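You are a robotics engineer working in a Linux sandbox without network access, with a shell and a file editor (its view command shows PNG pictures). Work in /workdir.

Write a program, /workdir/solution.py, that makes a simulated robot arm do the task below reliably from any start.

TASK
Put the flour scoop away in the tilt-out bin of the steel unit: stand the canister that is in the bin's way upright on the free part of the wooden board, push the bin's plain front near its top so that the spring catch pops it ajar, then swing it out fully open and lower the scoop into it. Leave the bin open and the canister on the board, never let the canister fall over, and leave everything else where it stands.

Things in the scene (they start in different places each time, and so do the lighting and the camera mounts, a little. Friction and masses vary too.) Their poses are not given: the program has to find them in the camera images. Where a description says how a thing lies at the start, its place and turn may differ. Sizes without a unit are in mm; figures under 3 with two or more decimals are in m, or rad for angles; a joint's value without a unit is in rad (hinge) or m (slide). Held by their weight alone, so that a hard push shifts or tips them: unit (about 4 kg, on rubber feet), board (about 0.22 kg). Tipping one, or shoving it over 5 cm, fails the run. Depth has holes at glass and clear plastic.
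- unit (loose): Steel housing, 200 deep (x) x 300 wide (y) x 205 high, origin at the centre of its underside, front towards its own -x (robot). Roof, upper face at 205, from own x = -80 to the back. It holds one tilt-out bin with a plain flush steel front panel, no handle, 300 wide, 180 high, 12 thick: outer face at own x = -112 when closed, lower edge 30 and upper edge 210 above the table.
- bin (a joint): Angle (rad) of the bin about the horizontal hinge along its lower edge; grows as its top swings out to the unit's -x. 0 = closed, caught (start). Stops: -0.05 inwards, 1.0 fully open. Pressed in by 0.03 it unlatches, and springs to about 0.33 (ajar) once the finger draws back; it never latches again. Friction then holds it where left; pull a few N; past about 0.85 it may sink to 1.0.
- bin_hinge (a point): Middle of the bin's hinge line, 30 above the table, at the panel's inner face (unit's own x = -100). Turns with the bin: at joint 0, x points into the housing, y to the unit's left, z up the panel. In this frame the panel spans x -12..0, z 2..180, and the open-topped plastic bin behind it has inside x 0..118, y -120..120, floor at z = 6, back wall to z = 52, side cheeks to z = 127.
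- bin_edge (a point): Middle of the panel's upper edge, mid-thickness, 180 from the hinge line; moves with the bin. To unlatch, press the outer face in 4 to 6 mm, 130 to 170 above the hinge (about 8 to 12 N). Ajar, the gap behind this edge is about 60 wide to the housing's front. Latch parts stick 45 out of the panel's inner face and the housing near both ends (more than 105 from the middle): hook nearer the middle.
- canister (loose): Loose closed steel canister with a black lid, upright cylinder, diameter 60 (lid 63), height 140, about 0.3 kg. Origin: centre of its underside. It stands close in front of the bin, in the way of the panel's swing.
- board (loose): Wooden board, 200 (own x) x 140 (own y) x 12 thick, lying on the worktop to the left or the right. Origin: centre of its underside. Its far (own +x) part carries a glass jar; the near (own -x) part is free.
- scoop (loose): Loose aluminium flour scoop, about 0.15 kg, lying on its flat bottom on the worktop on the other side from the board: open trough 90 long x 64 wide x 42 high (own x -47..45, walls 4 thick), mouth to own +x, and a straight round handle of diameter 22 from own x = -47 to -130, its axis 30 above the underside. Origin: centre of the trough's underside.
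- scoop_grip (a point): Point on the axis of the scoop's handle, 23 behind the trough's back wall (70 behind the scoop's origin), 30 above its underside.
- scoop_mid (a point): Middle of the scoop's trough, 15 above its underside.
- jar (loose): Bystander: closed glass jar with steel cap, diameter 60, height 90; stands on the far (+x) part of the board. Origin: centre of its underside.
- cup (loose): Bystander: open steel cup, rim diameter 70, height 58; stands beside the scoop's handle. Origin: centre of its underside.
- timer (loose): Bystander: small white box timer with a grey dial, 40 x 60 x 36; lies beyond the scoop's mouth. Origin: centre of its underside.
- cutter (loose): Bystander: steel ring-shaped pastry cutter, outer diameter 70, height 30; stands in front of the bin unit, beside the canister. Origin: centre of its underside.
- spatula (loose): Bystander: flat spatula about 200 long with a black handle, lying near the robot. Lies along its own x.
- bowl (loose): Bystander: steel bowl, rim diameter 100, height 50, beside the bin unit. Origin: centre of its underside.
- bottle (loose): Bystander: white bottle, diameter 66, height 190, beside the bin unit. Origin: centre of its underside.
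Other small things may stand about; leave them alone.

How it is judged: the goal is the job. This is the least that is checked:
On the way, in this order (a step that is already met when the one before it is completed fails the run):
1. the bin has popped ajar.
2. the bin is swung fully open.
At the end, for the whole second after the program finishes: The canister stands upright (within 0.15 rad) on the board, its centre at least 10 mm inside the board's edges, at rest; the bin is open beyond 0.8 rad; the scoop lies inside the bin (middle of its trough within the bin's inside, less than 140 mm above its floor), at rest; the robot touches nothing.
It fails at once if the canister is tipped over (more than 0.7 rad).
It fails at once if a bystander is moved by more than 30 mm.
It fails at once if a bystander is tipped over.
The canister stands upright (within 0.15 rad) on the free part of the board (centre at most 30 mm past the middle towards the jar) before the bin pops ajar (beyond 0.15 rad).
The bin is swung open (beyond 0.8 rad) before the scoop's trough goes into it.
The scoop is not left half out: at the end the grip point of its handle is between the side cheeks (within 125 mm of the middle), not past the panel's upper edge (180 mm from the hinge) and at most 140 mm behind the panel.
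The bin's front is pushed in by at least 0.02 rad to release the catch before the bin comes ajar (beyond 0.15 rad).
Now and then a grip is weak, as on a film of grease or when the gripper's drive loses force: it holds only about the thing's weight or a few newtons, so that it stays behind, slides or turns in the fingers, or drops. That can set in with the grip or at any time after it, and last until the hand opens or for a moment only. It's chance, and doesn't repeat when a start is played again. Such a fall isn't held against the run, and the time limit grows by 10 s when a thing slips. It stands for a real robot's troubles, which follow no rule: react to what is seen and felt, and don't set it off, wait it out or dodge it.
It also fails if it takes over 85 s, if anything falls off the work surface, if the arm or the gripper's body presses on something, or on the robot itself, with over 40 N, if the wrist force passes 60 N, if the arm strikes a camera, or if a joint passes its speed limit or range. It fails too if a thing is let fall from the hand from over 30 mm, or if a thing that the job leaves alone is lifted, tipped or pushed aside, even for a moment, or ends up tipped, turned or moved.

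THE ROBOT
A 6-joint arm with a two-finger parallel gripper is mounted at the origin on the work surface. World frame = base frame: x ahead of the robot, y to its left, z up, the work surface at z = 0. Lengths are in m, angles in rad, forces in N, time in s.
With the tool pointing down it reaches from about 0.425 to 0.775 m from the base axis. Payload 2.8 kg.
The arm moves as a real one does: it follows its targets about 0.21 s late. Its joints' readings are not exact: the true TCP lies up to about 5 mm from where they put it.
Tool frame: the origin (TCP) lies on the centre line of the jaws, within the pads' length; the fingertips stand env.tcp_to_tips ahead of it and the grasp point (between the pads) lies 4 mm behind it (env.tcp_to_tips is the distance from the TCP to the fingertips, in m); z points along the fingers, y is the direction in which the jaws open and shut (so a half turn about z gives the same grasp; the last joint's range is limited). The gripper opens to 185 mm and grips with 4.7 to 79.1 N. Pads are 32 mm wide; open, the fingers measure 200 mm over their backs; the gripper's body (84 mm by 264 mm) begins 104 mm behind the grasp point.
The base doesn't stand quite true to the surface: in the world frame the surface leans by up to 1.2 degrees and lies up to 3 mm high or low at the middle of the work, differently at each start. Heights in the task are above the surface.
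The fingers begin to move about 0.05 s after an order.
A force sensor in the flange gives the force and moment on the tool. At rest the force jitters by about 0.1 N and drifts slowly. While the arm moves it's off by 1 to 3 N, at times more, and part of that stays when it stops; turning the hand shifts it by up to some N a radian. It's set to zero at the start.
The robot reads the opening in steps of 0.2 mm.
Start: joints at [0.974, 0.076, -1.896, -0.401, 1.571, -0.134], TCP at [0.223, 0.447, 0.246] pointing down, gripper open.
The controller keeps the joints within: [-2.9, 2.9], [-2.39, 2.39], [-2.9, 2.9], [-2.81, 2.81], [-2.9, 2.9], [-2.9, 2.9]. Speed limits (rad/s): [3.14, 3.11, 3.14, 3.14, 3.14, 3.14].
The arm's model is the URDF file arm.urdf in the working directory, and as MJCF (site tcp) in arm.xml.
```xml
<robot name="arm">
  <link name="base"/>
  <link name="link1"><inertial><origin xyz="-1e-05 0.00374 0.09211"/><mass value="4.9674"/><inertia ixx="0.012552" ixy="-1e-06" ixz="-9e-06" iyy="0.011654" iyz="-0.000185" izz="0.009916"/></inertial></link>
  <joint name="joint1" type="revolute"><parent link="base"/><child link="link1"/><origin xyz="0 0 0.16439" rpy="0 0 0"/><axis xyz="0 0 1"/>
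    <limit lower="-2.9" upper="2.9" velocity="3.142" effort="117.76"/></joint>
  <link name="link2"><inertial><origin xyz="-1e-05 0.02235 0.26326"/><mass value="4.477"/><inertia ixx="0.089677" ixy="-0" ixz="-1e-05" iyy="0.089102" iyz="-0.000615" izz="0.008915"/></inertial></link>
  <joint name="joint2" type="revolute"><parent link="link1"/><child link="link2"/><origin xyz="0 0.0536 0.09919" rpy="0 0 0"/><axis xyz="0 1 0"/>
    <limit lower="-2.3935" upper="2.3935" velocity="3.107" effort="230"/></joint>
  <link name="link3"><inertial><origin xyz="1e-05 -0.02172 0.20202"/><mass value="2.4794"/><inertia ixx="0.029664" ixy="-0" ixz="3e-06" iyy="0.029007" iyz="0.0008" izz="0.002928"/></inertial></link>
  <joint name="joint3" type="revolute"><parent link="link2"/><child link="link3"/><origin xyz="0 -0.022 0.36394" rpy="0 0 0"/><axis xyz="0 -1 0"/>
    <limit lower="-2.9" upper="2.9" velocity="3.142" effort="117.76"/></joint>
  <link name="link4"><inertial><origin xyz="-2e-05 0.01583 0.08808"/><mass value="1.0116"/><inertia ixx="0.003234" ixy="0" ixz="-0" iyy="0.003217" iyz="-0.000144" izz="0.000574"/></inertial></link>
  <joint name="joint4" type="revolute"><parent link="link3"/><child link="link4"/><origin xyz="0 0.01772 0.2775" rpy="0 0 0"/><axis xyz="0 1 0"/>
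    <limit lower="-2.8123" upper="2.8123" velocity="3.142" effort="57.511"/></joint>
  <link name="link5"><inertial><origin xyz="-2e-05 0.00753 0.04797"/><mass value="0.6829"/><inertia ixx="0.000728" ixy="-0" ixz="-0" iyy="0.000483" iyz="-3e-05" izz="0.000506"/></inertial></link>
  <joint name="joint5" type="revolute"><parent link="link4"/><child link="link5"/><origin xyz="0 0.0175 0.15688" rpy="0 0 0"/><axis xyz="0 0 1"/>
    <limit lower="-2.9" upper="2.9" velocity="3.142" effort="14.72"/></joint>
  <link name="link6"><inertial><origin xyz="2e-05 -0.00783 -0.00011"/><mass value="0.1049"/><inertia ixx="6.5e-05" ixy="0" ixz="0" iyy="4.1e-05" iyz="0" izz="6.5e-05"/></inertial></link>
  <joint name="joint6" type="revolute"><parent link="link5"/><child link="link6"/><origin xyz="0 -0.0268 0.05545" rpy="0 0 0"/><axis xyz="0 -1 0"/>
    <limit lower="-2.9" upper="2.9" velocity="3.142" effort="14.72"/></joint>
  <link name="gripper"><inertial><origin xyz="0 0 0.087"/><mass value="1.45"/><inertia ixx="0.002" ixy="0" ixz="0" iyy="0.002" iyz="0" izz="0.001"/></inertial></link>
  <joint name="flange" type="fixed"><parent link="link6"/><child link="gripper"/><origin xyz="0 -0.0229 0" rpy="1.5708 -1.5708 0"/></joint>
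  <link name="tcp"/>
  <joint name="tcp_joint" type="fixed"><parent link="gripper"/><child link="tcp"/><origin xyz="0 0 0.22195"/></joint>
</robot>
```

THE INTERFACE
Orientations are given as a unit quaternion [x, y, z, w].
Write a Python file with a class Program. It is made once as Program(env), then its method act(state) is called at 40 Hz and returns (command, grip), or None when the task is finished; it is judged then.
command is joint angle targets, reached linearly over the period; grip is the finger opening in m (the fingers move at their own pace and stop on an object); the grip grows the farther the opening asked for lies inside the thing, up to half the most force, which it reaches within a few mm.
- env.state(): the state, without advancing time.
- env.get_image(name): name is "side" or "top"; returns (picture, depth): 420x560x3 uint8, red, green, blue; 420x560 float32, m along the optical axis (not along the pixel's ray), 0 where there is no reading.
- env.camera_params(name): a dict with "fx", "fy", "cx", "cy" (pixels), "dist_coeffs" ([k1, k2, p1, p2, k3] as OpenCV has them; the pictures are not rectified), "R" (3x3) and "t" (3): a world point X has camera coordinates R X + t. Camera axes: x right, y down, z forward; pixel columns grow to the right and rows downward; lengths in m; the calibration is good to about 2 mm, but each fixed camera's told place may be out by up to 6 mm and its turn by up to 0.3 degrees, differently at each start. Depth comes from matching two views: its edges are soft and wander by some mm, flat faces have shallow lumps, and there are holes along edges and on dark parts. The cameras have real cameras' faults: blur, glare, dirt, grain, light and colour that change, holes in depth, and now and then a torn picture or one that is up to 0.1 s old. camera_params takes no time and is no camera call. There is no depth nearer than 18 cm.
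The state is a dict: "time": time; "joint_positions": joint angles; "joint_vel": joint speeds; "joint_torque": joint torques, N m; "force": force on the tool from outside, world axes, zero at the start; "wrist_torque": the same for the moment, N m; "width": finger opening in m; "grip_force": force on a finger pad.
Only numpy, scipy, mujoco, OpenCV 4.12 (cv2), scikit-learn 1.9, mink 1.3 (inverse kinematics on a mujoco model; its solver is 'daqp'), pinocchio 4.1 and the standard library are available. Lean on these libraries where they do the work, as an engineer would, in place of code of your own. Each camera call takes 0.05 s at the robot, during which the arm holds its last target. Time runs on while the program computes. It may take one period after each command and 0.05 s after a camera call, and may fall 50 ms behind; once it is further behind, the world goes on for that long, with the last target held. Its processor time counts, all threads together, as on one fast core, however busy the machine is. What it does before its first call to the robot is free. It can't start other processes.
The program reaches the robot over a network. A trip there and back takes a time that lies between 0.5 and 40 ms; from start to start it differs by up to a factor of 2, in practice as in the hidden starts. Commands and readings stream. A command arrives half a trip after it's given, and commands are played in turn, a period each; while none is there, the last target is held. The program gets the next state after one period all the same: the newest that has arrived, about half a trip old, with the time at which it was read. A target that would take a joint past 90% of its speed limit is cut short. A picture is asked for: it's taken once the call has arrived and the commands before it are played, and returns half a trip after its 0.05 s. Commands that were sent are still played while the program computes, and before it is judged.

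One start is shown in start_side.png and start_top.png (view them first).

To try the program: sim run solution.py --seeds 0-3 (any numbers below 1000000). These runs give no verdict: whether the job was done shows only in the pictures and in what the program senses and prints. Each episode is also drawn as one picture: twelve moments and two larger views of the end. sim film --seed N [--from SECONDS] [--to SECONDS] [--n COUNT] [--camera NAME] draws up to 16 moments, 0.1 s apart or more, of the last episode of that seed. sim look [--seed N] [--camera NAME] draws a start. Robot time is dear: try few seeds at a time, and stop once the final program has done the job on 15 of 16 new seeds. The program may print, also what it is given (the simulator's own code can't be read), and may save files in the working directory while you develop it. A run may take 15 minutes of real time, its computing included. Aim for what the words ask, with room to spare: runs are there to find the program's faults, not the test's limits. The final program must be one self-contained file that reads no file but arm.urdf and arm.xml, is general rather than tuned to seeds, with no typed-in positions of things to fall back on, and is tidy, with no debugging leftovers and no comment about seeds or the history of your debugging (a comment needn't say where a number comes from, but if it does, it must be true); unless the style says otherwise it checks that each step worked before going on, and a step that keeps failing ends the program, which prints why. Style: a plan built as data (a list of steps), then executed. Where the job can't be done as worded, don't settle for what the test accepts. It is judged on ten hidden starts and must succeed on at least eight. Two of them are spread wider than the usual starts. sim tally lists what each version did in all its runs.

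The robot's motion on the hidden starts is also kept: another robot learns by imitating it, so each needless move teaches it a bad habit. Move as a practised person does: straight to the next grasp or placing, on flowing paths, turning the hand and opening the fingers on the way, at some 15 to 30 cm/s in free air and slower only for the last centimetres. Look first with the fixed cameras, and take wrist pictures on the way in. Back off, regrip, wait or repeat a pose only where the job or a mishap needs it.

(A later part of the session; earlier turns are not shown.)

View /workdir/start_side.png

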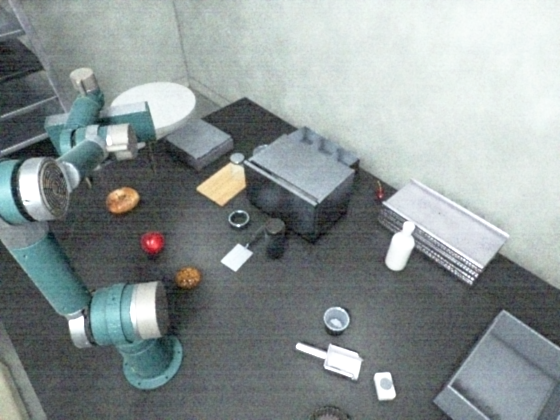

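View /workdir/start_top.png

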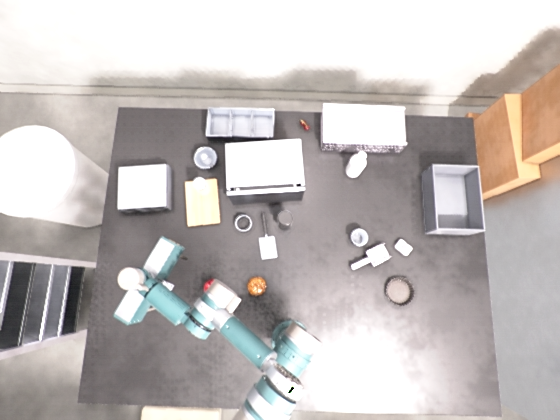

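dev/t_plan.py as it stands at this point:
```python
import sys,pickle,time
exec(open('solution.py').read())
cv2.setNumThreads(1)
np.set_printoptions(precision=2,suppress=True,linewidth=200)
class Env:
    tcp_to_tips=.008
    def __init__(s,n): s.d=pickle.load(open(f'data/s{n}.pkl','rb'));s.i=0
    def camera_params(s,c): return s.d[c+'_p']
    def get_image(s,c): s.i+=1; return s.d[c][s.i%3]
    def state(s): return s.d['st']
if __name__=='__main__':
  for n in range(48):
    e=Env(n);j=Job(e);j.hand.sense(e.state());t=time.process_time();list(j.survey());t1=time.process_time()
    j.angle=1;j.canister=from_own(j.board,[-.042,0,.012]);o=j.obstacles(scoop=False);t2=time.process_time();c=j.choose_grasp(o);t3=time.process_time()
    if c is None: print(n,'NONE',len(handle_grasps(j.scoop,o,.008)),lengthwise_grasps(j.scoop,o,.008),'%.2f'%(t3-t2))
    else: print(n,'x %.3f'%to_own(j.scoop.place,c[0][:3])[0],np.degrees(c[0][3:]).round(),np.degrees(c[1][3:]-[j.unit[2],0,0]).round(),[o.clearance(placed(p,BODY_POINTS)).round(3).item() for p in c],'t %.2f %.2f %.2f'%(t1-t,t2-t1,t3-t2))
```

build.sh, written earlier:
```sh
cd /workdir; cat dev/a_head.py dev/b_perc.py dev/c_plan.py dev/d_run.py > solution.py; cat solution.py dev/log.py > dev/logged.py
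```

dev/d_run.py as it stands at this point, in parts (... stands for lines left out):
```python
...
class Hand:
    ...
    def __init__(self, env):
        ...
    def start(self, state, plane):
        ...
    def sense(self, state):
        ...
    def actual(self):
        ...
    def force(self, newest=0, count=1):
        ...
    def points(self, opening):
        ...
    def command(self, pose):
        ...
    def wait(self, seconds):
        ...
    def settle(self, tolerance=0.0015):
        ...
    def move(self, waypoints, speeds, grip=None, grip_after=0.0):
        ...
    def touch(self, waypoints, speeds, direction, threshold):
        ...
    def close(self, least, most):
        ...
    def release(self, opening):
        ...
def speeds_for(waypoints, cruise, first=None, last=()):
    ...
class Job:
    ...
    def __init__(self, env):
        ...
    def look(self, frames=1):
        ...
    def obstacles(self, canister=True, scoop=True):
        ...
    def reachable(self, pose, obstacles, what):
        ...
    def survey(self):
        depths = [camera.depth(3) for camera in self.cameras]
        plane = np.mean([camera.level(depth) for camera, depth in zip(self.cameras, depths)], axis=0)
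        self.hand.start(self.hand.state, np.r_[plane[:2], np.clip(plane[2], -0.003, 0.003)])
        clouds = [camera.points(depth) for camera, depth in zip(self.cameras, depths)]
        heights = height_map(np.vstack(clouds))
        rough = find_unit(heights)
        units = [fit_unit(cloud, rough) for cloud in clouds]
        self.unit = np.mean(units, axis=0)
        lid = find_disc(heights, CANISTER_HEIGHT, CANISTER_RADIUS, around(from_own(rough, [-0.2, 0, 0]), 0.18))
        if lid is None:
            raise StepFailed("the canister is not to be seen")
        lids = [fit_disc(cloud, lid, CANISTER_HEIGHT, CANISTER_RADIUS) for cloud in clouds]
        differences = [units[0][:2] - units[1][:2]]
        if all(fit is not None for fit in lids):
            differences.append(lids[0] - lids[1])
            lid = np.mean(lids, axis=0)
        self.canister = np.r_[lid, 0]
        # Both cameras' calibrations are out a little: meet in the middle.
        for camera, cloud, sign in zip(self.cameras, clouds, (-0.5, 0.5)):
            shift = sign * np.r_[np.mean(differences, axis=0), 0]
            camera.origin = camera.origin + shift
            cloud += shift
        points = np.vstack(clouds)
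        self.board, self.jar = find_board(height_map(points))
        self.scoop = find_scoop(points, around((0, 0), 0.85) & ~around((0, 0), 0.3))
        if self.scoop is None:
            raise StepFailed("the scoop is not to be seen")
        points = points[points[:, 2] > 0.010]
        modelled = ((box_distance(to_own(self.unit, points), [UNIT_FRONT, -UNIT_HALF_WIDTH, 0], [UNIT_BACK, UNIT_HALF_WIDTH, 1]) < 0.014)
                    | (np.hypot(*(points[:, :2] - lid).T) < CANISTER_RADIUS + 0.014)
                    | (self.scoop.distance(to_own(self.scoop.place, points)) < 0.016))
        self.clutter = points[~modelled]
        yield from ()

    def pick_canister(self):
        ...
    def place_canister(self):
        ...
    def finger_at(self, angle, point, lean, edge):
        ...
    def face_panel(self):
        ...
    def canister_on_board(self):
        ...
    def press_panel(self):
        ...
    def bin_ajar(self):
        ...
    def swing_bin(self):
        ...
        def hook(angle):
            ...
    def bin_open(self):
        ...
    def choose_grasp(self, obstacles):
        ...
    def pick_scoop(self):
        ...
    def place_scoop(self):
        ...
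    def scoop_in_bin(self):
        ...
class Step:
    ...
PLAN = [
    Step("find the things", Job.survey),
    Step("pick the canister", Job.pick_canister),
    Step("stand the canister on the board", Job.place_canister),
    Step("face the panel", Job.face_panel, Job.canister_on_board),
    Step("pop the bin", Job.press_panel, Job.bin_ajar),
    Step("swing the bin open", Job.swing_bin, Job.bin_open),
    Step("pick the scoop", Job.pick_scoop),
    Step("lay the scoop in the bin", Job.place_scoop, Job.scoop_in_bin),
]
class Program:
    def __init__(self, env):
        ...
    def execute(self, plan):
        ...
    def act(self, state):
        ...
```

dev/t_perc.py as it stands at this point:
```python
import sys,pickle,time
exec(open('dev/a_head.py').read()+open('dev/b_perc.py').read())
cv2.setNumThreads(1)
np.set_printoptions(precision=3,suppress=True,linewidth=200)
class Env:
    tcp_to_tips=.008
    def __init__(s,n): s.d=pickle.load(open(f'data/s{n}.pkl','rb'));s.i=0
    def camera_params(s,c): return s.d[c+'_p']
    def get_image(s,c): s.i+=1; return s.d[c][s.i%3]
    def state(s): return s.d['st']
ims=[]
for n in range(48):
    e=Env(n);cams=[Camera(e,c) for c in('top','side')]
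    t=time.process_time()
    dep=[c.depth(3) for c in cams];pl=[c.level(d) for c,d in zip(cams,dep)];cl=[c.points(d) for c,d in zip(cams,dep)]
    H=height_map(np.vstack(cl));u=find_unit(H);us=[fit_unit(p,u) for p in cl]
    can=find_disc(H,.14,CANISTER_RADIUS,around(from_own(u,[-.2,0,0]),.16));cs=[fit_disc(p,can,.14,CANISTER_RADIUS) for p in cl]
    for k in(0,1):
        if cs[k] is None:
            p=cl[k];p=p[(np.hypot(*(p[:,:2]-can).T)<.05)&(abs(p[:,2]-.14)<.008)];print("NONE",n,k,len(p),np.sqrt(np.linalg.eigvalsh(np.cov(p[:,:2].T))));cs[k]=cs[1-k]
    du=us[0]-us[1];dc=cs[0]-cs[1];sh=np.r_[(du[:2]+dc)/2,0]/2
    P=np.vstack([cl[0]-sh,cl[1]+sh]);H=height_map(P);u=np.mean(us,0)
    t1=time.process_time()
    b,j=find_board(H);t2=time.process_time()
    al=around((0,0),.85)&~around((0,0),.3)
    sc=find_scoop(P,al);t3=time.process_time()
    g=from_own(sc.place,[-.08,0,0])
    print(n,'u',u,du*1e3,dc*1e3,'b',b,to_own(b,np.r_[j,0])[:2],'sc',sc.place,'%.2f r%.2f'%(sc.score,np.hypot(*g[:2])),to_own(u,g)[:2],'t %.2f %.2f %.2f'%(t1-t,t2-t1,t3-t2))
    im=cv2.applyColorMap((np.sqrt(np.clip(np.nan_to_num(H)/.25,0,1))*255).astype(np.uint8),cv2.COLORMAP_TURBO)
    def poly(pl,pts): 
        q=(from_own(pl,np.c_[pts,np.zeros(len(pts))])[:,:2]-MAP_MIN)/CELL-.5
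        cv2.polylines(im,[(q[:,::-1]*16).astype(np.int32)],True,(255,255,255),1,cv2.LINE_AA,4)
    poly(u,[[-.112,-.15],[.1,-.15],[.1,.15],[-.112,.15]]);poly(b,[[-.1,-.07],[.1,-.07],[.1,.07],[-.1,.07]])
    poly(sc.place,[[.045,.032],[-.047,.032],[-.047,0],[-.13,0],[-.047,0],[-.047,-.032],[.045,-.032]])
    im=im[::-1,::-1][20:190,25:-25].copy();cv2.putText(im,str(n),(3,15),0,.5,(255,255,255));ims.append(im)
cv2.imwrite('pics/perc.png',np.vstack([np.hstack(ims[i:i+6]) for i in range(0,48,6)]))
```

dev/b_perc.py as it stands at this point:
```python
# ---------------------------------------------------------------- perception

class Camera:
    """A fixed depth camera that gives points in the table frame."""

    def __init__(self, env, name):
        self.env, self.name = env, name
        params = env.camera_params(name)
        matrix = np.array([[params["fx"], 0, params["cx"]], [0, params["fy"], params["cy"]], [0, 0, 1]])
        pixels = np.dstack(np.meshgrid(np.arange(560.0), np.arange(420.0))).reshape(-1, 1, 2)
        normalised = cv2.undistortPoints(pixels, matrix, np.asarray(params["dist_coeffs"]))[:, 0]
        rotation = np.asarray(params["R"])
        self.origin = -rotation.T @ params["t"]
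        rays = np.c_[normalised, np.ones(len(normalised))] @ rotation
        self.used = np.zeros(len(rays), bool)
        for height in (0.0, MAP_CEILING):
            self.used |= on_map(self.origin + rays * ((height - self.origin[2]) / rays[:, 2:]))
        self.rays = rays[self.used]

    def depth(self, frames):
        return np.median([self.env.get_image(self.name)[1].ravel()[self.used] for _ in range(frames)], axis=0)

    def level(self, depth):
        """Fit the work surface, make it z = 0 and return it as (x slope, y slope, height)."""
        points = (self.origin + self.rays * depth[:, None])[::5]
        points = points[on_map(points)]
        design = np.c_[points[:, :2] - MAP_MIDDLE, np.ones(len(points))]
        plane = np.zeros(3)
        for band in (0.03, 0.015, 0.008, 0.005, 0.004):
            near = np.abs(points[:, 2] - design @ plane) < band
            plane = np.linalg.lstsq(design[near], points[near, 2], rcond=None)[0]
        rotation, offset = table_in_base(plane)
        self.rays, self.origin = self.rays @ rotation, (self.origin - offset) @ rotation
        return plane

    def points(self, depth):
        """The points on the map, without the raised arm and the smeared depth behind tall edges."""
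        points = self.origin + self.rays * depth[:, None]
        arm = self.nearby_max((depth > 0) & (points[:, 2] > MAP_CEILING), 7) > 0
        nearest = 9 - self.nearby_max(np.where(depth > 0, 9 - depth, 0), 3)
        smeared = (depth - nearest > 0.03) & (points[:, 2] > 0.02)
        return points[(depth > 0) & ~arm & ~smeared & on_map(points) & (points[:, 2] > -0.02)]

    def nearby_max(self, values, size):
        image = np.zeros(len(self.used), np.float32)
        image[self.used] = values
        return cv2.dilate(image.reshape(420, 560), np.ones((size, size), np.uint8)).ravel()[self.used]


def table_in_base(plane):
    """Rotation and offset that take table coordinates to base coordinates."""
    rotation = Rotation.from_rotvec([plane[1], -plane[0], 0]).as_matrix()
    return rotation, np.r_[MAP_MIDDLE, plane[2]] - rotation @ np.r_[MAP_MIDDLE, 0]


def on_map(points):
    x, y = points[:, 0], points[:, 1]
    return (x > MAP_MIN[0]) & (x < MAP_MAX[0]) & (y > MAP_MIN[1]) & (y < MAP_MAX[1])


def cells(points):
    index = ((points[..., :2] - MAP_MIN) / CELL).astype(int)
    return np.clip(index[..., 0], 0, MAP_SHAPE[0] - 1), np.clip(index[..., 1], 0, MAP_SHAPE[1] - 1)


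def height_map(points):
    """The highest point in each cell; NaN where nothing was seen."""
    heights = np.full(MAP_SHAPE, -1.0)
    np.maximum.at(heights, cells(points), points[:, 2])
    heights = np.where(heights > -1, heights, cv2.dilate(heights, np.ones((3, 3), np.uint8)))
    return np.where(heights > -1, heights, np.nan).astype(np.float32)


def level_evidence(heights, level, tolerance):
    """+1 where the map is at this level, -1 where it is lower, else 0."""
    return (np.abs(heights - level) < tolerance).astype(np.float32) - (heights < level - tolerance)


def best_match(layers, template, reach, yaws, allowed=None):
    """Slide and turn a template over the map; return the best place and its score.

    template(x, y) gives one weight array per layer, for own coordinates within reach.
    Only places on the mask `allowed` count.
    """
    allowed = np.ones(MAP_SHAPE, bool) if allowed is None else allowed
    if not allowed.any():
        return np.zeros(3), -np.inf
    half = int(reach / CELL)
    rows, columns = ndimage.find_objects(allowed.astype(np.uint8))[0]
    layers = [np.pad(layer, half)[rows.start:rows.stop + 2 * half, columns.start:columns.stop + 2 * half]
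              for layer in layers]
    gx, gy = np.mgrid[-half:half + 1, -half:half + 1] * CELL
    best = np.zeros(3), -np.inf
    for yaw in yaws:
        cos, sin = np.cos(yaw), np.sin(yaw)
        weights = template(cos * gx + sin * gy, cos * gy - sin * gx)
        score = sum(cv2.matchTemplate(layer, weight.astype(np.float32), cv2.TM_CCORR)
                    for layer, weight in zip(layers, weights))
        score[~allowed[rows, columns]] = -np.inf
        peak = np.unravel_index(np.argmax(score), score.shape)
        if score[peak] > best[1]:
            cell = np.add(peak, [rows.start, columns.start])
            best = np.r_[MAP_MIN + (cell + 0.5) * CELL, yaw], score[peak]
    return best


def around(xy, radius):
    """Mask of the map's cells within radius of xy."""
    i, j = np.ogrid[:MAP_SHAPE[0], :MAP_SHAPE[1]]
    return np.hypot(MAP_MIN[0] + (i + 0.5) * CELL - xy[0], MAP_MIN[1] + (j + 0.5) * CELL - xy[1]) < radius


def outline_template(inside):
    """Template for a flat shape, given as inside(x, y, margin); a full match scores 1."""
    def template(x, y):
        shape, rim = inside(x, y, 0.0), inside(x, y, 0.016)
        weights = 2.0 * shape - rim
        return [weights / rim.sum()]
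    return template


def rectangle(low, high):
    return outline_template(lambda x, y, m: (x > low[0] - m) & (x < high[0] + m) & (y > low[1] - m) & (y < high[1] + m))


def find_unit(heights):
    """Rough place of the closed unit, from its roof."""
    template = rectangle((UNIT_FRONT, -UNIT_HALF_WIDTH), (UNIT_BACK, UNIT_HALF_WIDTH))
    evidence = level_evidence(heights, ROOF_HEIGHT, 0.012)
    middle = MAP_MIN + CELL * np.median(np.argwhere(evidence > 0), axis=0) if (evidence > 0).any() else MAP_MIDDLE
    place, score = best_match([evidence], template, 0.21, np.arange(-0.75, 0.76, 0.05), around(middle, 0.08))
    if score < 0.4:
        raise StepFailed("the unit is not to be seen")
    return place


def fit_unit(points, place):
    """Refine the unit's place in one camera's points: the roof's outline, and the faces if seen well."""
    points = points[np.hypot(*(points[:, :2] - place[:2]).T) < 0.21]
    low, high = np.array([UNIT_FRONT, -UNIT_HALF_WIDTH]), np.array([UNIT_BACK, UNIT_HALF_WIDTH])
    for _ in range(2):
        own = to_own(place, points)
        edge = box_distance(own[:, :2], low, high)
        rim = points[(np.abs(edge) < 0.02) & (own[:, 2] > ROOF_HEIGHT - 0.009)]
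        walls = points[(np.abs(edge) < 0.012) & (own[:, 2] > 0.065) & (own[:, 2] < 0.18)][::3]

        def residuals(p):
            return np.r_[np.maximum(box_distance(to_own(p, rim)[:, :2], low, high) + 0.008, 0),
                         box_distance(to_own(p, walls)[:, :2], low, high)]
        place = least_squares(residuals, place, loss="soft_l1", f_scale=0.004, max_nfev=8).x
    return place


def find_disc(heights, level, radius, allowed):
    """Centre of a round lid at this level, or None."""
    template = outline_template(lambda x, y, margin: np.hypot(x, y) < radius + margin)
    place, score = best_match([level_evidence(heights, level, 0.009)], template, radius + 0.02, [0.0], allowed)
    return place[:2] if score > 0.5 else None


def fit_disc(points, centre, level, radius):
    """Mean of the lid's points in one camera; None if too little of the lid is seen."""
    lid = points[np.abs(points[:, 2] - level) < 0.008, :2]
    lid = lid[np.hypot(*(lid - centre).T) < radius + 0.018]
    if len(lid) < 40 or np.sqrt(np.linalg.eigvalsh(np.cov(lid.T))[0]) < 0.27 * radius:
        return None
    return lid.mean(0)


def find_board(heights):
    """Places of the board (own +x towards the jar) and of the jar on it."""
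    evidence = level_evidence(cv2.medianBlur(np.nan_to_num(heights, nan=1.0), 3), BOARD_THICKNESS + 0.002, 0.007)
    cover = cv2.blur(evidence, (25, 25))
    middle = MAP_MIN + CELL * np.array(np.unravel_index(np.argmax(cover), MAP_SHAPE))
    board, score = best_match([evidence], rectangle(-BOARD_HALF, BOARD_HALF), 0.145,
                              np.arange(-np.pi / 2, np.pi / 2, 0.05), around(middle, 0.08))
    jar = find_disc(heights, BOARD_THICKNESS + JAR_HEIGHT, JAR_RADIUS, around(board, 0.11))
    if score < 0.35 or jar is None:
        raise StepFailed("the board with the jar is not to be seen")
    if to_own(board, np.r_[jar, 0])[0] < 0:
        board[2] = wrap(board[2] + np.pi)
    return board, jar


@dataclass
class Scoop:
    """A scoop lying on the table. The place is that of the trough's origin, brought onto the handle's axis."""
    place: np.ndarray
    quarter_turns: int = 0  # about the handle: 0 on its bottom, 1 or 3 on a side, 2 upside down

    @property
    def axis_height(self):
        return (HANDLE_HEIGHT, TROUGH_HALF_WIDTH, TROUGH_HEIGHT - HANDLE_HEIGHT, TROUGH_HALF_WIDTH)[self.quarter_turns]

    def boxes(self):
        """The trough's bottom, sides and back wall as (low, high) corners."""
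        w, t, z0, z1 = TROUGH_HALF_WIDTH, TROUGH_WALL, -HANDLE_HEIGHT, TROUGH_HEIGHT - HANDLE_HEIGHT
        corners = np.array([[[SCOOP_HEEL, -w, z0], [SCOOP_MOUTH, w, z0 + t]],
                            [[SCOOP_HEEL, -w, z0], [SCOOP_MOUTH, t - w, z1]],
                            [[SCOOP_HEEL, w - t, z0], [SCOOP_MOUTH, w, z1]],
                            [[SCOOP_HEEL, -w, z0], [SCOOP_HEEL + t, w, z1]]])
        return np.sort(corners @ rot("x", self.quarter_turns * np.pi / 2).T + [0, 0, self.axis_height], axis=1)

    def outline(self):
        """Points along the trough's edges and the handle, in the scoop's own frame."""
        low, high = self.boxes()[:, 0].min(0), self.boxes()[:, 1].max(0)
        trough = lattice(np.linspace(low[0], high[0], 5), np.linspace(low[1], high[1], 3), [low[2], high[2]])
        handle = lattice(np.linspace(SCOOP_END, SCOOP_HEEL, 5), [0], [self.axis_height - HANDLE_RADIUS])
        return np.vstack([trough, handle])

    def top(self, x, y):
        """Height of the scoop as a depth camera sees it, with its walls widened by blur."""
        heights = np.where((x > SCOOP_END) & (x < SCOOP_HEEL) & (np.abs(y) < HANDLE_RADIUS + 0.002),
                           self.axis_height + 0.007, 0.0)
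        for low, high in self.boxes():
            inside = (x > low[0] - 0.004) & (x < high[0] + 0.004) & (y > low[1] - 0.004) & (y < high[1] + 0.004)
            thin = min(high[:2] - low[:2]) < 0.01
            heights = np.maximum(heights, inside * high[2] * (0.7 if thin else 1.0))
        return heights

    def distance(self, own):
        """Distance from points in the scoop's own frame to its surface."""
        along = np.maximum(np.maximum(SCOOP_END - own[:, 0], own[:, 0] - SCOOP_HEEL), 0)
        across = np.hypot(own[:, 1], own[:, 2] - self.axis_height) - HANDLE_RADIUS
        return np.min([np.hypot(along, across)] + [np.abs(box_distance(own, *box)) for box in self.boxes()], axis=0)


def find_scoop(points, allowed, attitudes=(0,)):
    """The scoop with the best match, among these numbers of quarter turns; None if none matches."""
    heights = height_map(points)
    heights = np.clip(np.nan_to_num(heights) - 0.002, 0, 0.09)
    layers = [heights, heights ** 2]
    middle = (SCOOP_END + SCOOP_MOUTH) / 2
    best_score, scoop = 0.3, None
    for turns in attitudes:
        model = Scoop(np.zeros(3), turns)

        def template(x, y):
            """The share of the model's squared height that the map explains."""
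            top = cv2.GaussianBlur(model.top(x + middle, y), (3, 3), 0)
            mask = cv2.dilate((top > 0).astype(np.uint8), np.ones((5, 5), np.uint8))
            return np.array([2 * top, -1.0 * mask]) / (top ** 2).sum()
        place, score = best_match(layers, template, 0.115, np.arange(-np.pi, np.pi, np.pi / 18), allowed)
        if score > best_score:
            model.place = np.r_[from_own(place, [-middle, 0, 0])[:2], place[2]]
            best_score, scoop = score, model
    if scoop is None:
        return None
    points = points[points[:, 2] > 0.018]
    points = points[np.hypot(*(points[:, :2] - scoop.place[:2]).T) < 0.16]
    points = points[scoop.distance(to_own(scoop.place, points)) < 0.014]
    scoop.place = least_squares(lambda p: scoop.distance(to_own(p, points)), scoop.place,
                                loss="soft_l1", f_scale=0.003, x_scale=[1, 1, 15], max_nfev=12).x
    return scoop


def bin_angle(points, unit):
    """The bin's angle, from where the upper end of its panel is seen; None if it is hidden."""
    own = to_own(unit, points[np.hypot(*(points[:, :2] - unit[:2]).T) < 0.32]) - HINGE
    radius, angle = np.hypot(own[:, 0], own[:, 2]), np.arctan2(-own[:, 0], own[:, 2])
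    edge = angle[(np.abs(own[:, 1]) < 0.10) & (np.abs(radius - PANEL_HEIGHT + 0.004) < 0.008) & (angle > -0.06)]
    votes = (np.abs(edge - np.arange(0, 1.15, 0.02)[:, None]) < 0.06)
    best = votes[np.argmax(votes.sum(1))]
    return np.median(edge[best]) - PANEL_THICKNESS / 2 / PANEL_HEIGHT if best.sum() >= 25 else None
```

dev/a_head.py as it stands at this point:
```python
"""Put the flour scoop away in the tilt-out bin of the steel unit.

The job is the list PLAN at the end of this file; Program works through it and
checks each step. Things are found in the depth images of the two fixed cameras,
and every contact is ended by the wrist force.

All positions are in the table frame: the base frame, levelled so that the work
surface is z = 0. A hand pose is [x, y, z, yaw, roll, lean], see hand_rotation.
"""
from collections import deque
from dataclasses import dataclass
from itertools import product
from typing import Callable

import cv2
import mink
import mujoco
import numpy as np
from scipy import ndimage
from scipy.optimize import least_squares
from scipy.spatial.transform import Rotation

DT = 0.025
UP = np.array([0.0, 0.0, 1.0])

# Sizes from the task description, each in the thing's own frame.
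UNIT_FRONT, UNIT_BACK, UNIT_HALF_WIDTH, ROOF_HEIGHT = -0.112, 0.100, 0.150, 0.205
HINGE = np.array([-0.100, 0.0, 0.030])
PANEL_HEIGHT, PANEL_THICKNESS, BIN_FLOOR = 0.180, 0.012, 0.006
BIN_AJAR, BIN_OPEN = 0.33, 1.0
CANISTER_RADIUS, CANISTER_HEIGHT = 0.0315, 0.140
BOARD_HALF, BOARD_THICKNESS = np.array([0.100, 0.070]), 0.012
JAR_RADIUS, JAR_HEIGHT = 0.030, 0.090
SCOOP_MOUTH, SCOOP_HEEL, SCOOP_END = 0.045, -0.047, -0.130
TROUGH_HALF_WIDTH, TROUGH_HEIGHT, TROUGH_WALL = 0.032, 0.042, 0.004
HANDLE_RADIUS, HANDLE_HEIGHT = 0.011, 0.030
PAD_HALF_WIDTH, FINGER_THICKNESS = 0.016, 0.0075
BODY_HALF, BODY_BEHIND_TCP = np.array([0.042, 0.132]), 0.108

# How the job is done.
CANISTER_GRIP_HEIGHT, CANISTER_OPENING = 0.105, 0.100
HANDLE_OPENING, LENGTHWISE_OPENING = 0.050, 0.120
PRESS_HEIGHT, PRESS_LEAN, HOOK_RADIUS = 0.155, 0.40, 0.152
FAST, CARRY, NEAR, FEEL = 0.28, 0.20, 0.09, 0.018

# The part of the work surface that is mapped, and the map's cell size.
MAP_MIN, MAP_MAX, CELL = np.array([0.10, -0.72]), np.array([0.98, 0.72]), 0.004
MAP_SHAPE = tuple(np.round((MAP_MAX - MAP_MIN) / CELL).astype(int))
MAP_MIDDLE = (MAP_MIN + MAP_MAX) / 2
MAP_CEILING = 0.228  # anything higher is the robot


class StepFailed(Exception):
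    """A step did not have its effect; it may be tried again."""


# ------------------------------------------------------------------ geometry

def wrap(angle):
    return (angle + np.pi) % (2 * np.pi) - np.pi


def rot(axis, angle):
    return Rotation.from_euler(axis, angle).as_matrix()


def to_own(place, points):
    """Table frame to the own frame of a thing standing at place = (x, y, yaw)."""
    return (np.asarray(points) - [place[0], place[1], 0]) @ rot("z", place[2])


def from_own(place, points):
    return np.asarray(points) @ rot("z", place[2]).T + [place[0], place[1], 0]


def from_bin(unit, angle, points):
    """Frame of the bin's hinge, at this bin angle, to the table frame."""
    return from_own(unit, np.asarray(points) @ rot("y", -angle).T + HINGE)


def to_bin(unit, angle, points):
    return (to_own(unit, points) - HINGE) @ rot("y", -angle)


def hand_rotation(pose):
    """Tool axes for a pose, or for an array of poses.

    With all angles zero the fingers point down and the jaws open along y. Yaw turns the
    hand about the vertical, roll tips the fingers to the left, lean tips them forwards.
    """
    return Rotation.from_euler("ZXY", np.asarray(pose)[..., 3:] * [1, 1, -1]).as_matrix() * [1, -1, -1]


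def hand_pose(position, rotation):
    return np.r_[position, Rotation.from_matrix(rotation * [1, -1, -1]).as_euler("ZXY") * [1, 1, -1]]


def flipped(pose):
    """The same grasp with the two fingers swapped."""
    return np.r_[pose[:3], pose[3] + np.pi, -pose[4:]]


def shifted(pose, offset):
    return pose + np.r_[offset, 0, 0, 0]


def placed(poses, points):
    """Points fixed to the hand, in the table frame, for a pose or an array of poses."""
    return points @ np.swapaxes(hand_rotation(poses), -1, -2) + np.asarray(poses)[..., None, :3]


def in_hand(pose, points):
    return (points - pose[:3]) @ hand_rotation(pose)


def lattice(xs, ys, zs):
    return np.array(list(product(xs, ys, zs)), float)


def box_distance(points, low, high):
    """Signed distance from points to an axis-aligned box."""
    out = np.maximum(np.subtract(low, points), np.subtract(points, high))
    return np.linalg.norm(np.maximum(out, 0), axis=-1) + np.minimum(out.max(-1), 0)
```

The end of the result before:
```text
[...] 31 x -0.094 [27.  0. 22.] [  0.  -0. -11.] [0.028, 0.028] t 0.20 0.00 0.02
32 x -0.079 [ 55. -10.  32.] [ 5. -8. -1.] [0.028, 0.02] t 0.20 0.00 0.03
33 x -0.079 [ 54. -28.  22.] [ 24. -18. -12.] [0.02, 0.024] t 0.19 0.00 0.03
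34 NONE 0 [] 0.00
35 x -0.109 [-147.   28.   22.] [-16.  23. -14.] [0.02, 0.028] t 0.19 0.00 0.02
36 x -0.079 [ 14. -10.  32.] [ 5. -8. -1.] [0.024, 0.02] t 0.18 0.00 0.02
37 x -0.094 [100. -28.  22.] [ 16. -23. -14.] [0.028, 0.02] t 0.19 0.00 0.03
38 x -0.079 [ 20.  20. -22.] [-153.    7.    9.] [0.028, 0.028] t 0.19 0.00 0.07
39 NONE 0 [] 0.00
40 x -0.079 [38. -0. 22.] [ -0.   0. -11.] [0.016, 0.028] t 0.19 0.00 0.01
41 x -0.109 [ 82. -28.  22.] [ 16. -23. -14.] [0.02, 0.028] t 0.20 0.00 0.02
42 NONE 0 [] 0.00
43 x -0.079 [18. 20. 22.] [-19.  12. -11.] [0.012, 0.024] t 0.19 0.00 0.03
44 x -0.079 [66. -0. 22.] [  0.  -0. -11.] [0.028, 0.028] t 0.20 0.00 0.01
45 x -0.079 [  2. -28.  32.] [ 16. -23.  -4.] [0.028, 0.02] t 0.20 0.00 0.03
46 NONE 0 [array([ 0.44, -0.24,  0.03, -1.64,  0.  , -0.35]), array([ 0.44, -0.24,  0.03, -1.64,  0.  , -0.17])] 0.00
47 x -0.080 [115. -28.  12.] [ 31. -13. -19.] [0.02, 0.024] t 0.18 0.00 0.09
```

```bash
cd /workdir; cat > dev/t_obs.py <<'E'
import sys;sys.path.insert(0,'dev')
from t_plan import *
ims=[]
for n in map(int,sys.argv[1:]):
    e=Env(n);j=Job(e);j.hand.sense(e.state());list(j.survey())
    j.angle=1;j.canister=from_own(j.board,[-.042,0,.012]);o=j.obstacles(scoop=False)
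    H=o.layers[...,0];im=cv2.applyColorMap((np.sqrt(np.clip(H/.25,0,1))*255).astype(np.uint8),cv2.COLORMAP_TURBO)
    im=cv2.resize(im,None,fx=4,fy=4,interpolation=0)
    def poly(pl,pts,c=(255,255,255)): 
        q=(from_own(pl,np.c_[pts,np.zeros(len(pts))])[:,:2]-MAP_MIN)/CELL*4
        cv2.polylines(im,[(q[:,::-1]*16).astype(np.int32)],True,c,1,cv2.LINE_AA,4)
    poly(j.scoop.place,[[.045,.032],[-.047,.032],[-.047,.011],[-.13,.011],[-.13,-.011],[-.047,-.011],[-.047,-.032],[.045,-.032]])
    poly(j.scoop.place,[[-.078,.132],[-.16,.132],[-.16,-.132],[-.078,-.132]],(255,0,255))
    c=((from_own(j.scoop.place,[-.07,0,0])[:2]-MAP_MIN)/CELL*4).astype(int)
    im=np.pad(im,((200,200),(200,200),(0,0)))[c[0]:c[0]+400,c[1]:c[1]+400][::-1,::-1].copy();cv2.putText(im,str(n),(3,15),0,.5,(255,255,255));ims.append(im)
cv2.imwrite('pics/obs.png',np.vstack([np.hstack(ims[i:i+4]) for i in range(0,len(ims),4)]))
E
python3 dev/t_obs.py 3 4 5 12 13 14 16 18 20 22 25 34 39 42 46 45
```

View /workdir/pics/obs.png

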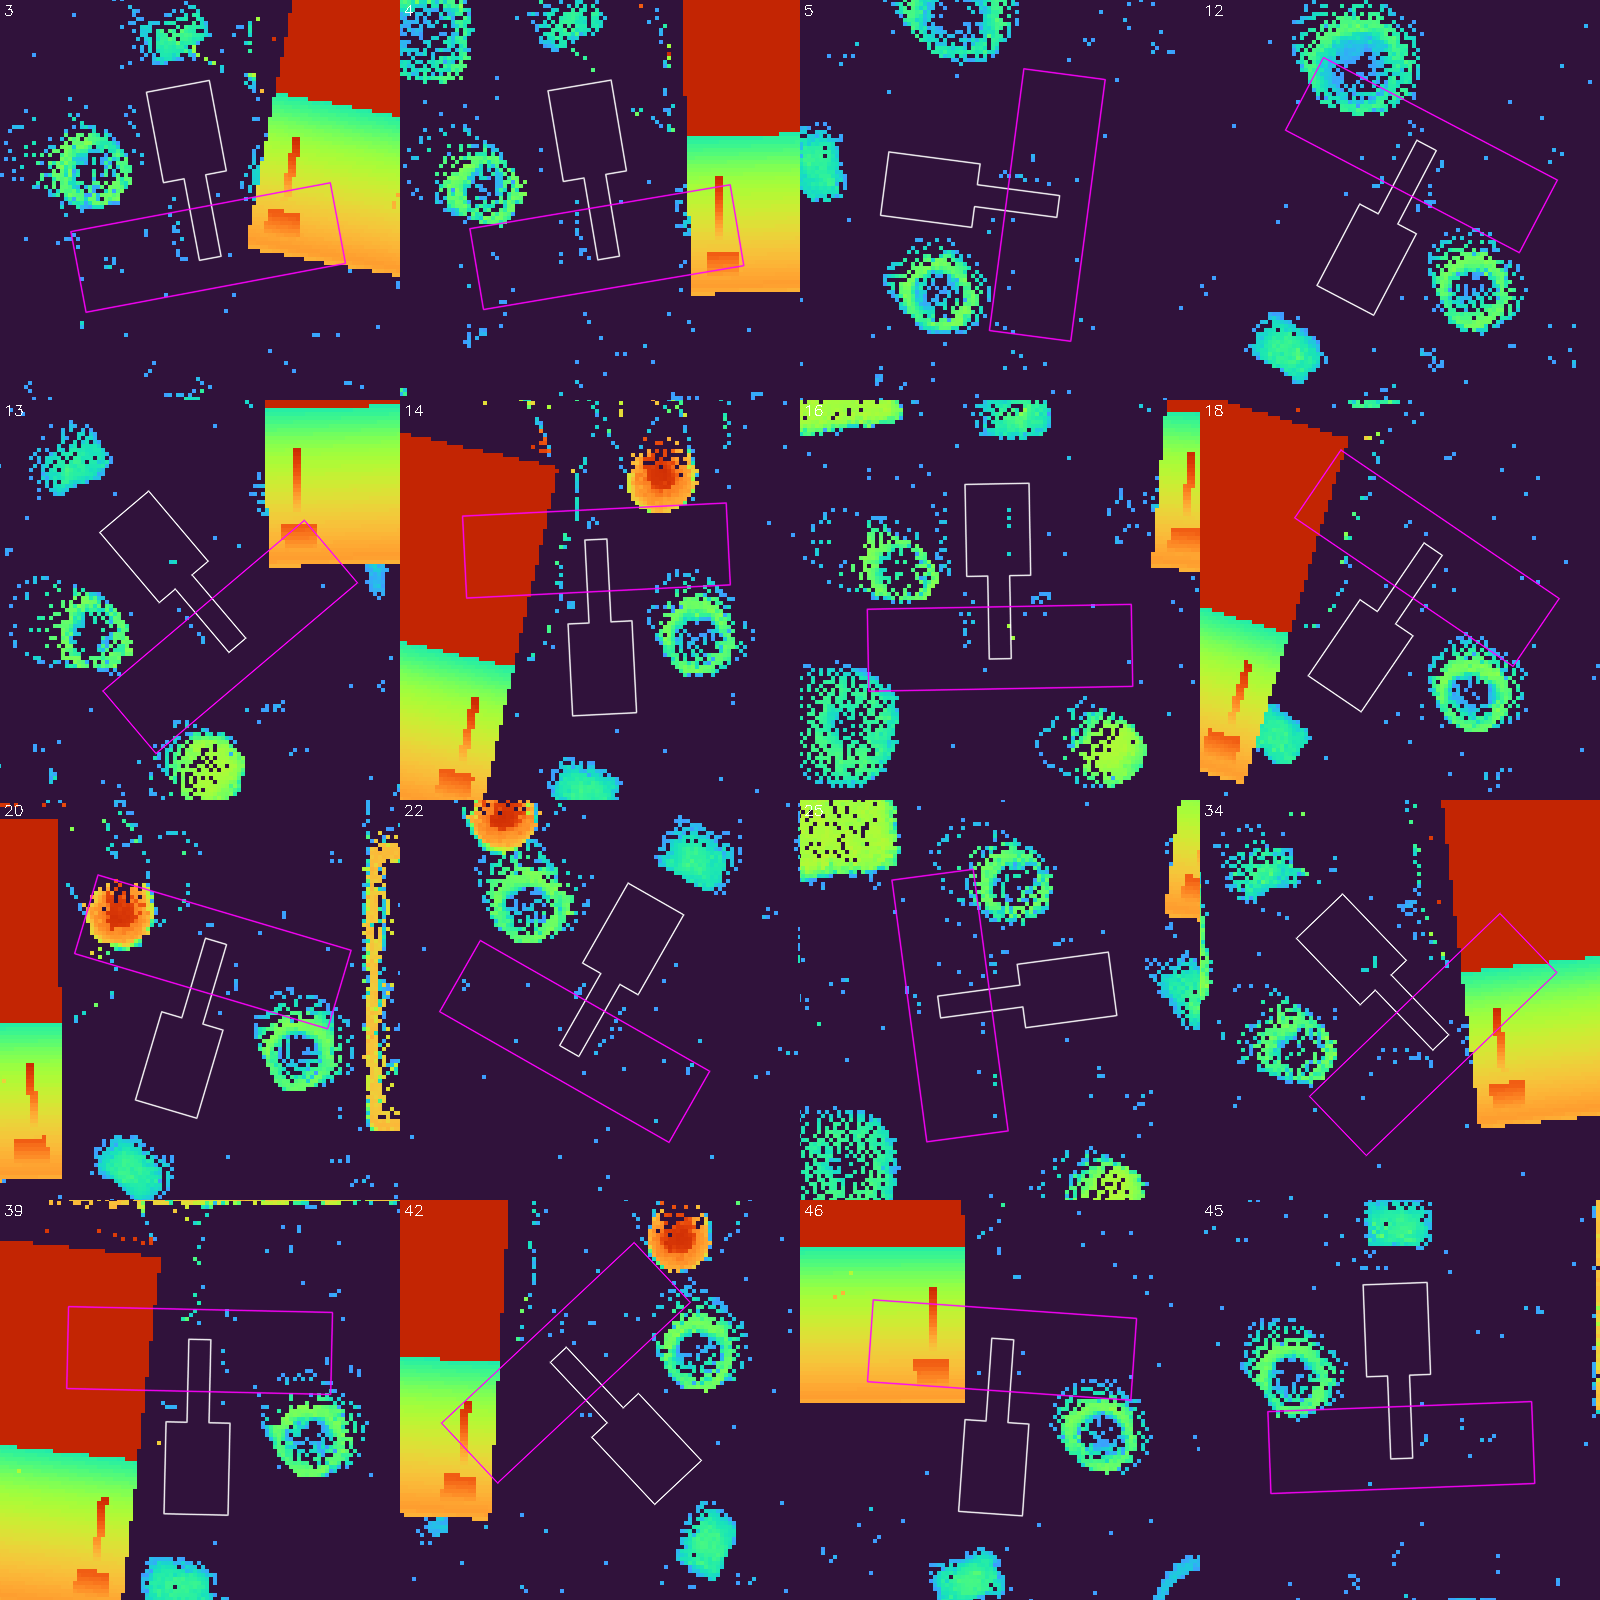

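```bash
cd /workdir; python3 - <<'E'
d=open('dev/d_run.py').read()
d=d.replace("points = points[points[:, 2] > 0.010]","points = points[points[:, 2] > 0.013]")
d=d.replace("self.clutter = points[~modelled]","""board = lattice(*[np.arange(-half, half, CELL) for half in BOARD_HALF], [BOARD_THICKNESS])
        self.clutter = np.vstack([without_strays(points[~modelled]), from_own(self.board, board)])""")
d=d.replace("points)) < 0.016))","points)) < 0.02))")
open('dev/d_run.py','w').write(d)
b=open('dev/b_perc.py').read()
b=b.replace("def cells(points)",'''def without_strays(points):
    """Drop points with few neighbours: depth noise, not things."""
    distances, _ = KDTree(points).query(points, k=[8], distance_upper_bound=0.010)
    return points[np.isfinite(distances[:, 0])]


def cells(points)''')
open('dev/b_perc.py','w').write(b)
a=open('dev/a_head.py').read()
a=a.replace("from scipy.spatial.t","from scipy.spatial import KDTree\nfrom scipy.spatial.t")
open('dev/a_head.py','w').write(a)
E
sh dev/build.sh; OMP_NUM_THREADS=1 OPENBLAS_NUM_THREADS=1 python3 dev/t_plan.py; python3 dev/t_obs.py 3 4 5 12 13 14 16 18 20 22 25 34 39 42 46 45
```

View /workdir/pics/obs.png

```text
0 x -0.079 [-117.    0.   22.] [  0.  -0. -11.] [0.028, 0.028] t 0.26 0.00 0.01
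1 x -0.080 [111. -10.   2.] [  0.  -0. -15.] [0.028, 0.02] t 0.26 0.00 0.10
2 x -0.079 [19.  0. 22.] [  0.   0. -11.] [0.028, 0.028] t 0.25 0.00 0.01
3 x -0.079 [ 11. -20.  32.] [ 11. -17.  -2.] [0.012, 0.02] t 0.25 0.00 0.03
4 x -0.109 [ 10. -28.  22.] [ 16. -23. -14.] [0.024, 0.028] t 0.25 0.00 0.04
5 x -0.079 [83. -0. 22.] [  0.  -0. -11.] [0.028, 0.028] t 0.25 0.00 0.01
6 x -0.095 [ 53. -20.  12.] [ 19. -12. -21.] [0.028, 0.02] t 0.25 0.00 0.07
7 x -0.079 [-5.  0. 22.] [  0.  -0. -11.] [0.028, 0.028] t 0.24 0.00 0.01
8 x -0.080 [-149.    0.   12.] [  0.  -0. -13.] [0.028, 0.024] t 0.24 0.00 0.01
9 x -0.079 [-22.  -0.  22.] [  0.  -0. -11.] [0.028, 0.028] t 0.26 0.00 0.01
10 x -0.109 [ 38. -10.  22.] [  5.  -8. -11.] [0.024, 0.028] t 0.25 0.00 0.06
11 x -0.079 [23.  0. 22.] [ -0.  -0. -11.] [0.028, 0.028] t 0.24 0.00 0.01
12 x -0.079 [-28.  10. -22.] [-158.   -2.    9.] [0.028, 0.02] t 0.24 0.00 0.12
13 x -0.109 [ 40. -10.  22.] [  5.  -8. -11.] [0.02, 0.028] t 0.24 0.00 0.03
14 NONE 0 [] 0.00
15 x -0.080 [82. -0.  2.] [ -0.   0. -15.] [0.024, 0.02] t 0.23 0.00 0.07
16 x -0.079 [ 1.  0. 22.] [  0.   0. -11.] [0.028, 0.028] t 0.24 0.00 0.01
17 x -0.079 [-21.  -0.  22.] [  0.  -0. -11.] [0.028, 0.028] t 0.24 0.00 0.01
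18 x -0.079 [-214.  -20.   22.] [ 19. -12. -11.] [0.012, 0.028] t 0.24 0.00 0.04
19 x -0.079 [-156.  -20.   32.] [ 11. -17.  -2.] [0.024, 0.02] t 0.23 0.00 0.08
20 NONE 0 [array([ 0.61, -0.41,  0.03,  4.42,  0.  ,  0.  ]), array([ 0.61, -0.41,  0.03,  4.42,  0.  , -0.17]), array([ 0.61, -0.41,  0.03,  4.42,  0.  , -0.35]), array([ 0.61, -0.41,  0.03,  4.42,  0.  ,  0.17])] 0.00
21 x -0.079 [-24.  -0.  22.] [ -0.  -0. -11.] [0.028, 0.028] t 0.23 0.00 0.01
22 x -0.079 [-30.  -0.  22.] [  0.   0. -11.] [0.028, 0.028] t 0.22 0.00 0.01
23 x -0.079 [ 44.  10. -22.] [-158.   -2.    9.] [0.028, 0.02] t 0.23 0.00 0.13
24 x -0.079 [113.  -0.  22.] [  0.  -0. -11.] [0.028, 0.028] t 0.23 0.00 0.01
25 x -0.079 [-82.   0.  22.] [  0.  -0. -11.] [0.028, 0.028] t 0.22 0.00 0.01
26 x -0.079 [44. -0. 22.] [  0.   0. -11.] [0.028, 0.028] t 0.23 0.00 0.01
27 x -0.080 [56.  0.  2.] [ -0.  -0. -15.] [0.024, 0.02] t 0.22 0.00 0.06
28 x -0.079 [-62.   0. -22.] [-172.   -5.   10.] [0.028, 0.02] t 0.22 0.00 0.02
29 x -0.080 [47. -0.  2.] [  0.  -0. -15.] [0.02, 0.02] t 0.23 0.00 0.10
30 x -0.079 [-35.  -0.  22.] [ -0.  -0. -11.] [0.028, 0.028] t 0.23 0.00 0.01
31 x -0.079 [27.  0. 22.] [  0.  -0. -11.] [0.028, 0.028] t 0.23 0.00 0.01
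32 x -0.079 [55. -0. 22.] [  0.  -0. -11.] [0.028, 0.028] t 0.23 0.00 0.01
33 x -0.079 [ 54. -28.  22.] [ 24. -18. -12.] [0.02, 0.024] t 0.23 0.00 0.11
34 NONE 0 [] 0.00
35 x -0.079 [-147.    0.   22.] [  0.  -0. -11.] [0.028, 0.028] t 0.23 0.00 0.01
36 x -0.079 [ 14. -10.  22.] [  3.  -4. -11.] [0.028, 0.02] t 0.23 0.00 0.02
37 x -0.079 [100.   0.  22.] [ -0.   0. -11.] [0.028, 0.028] t 0.23 0.00 0.01
38 x -0.079 [ 20.   0. -32.] [163.  11.  -1.] [0.028, 0.02] t 0.22 0.00 0.16
39 NONE 0 [array([ 0.65, -0.27,  0.03, -1.59,  0.  , -0.35]), array([ 0.65, -0.27,  0.03, -1.59,  0.  , -0.17])] 0.00
40 x -0.095 [38.  0. 12.] [  0.  -0. -21.] [0.024, 0.024] t 0.22 0.00 0.02
41 x -0.079 [82. -0. 22.] [ -0.   0. -11.] [0.028, 0.028] t 0.22 0.00 0.01
42 NONE 0 [] 0.00
43 x -0.079 [18.  0. 22.] [  0.  -0. -11.] [0.028, 0.028] t 0.23 0.00 0.01
44 x -0.079 [66. -0. 22.] [  0.  -0. -11.] [0.028, 0.028] t 0.24 0.00 0.01
45 x -0.079 [ 2. -0. 22.] [  0.   0. -11.] [0.028, 0.028] t 0.23 0.00 0.01
46 NONE 0 [array([ 0.44, -0.24,  0.03, -1.64,  0.  , -0.35]), array([ 0.44, -0.24,  0.03, -1.64,  0.  , -0.17])] 0.00
47 x -0.080 [115.   0.  12.] [  0.   0. -13.] [0.028, 0.024] t 0.22 0.00 0.02
```

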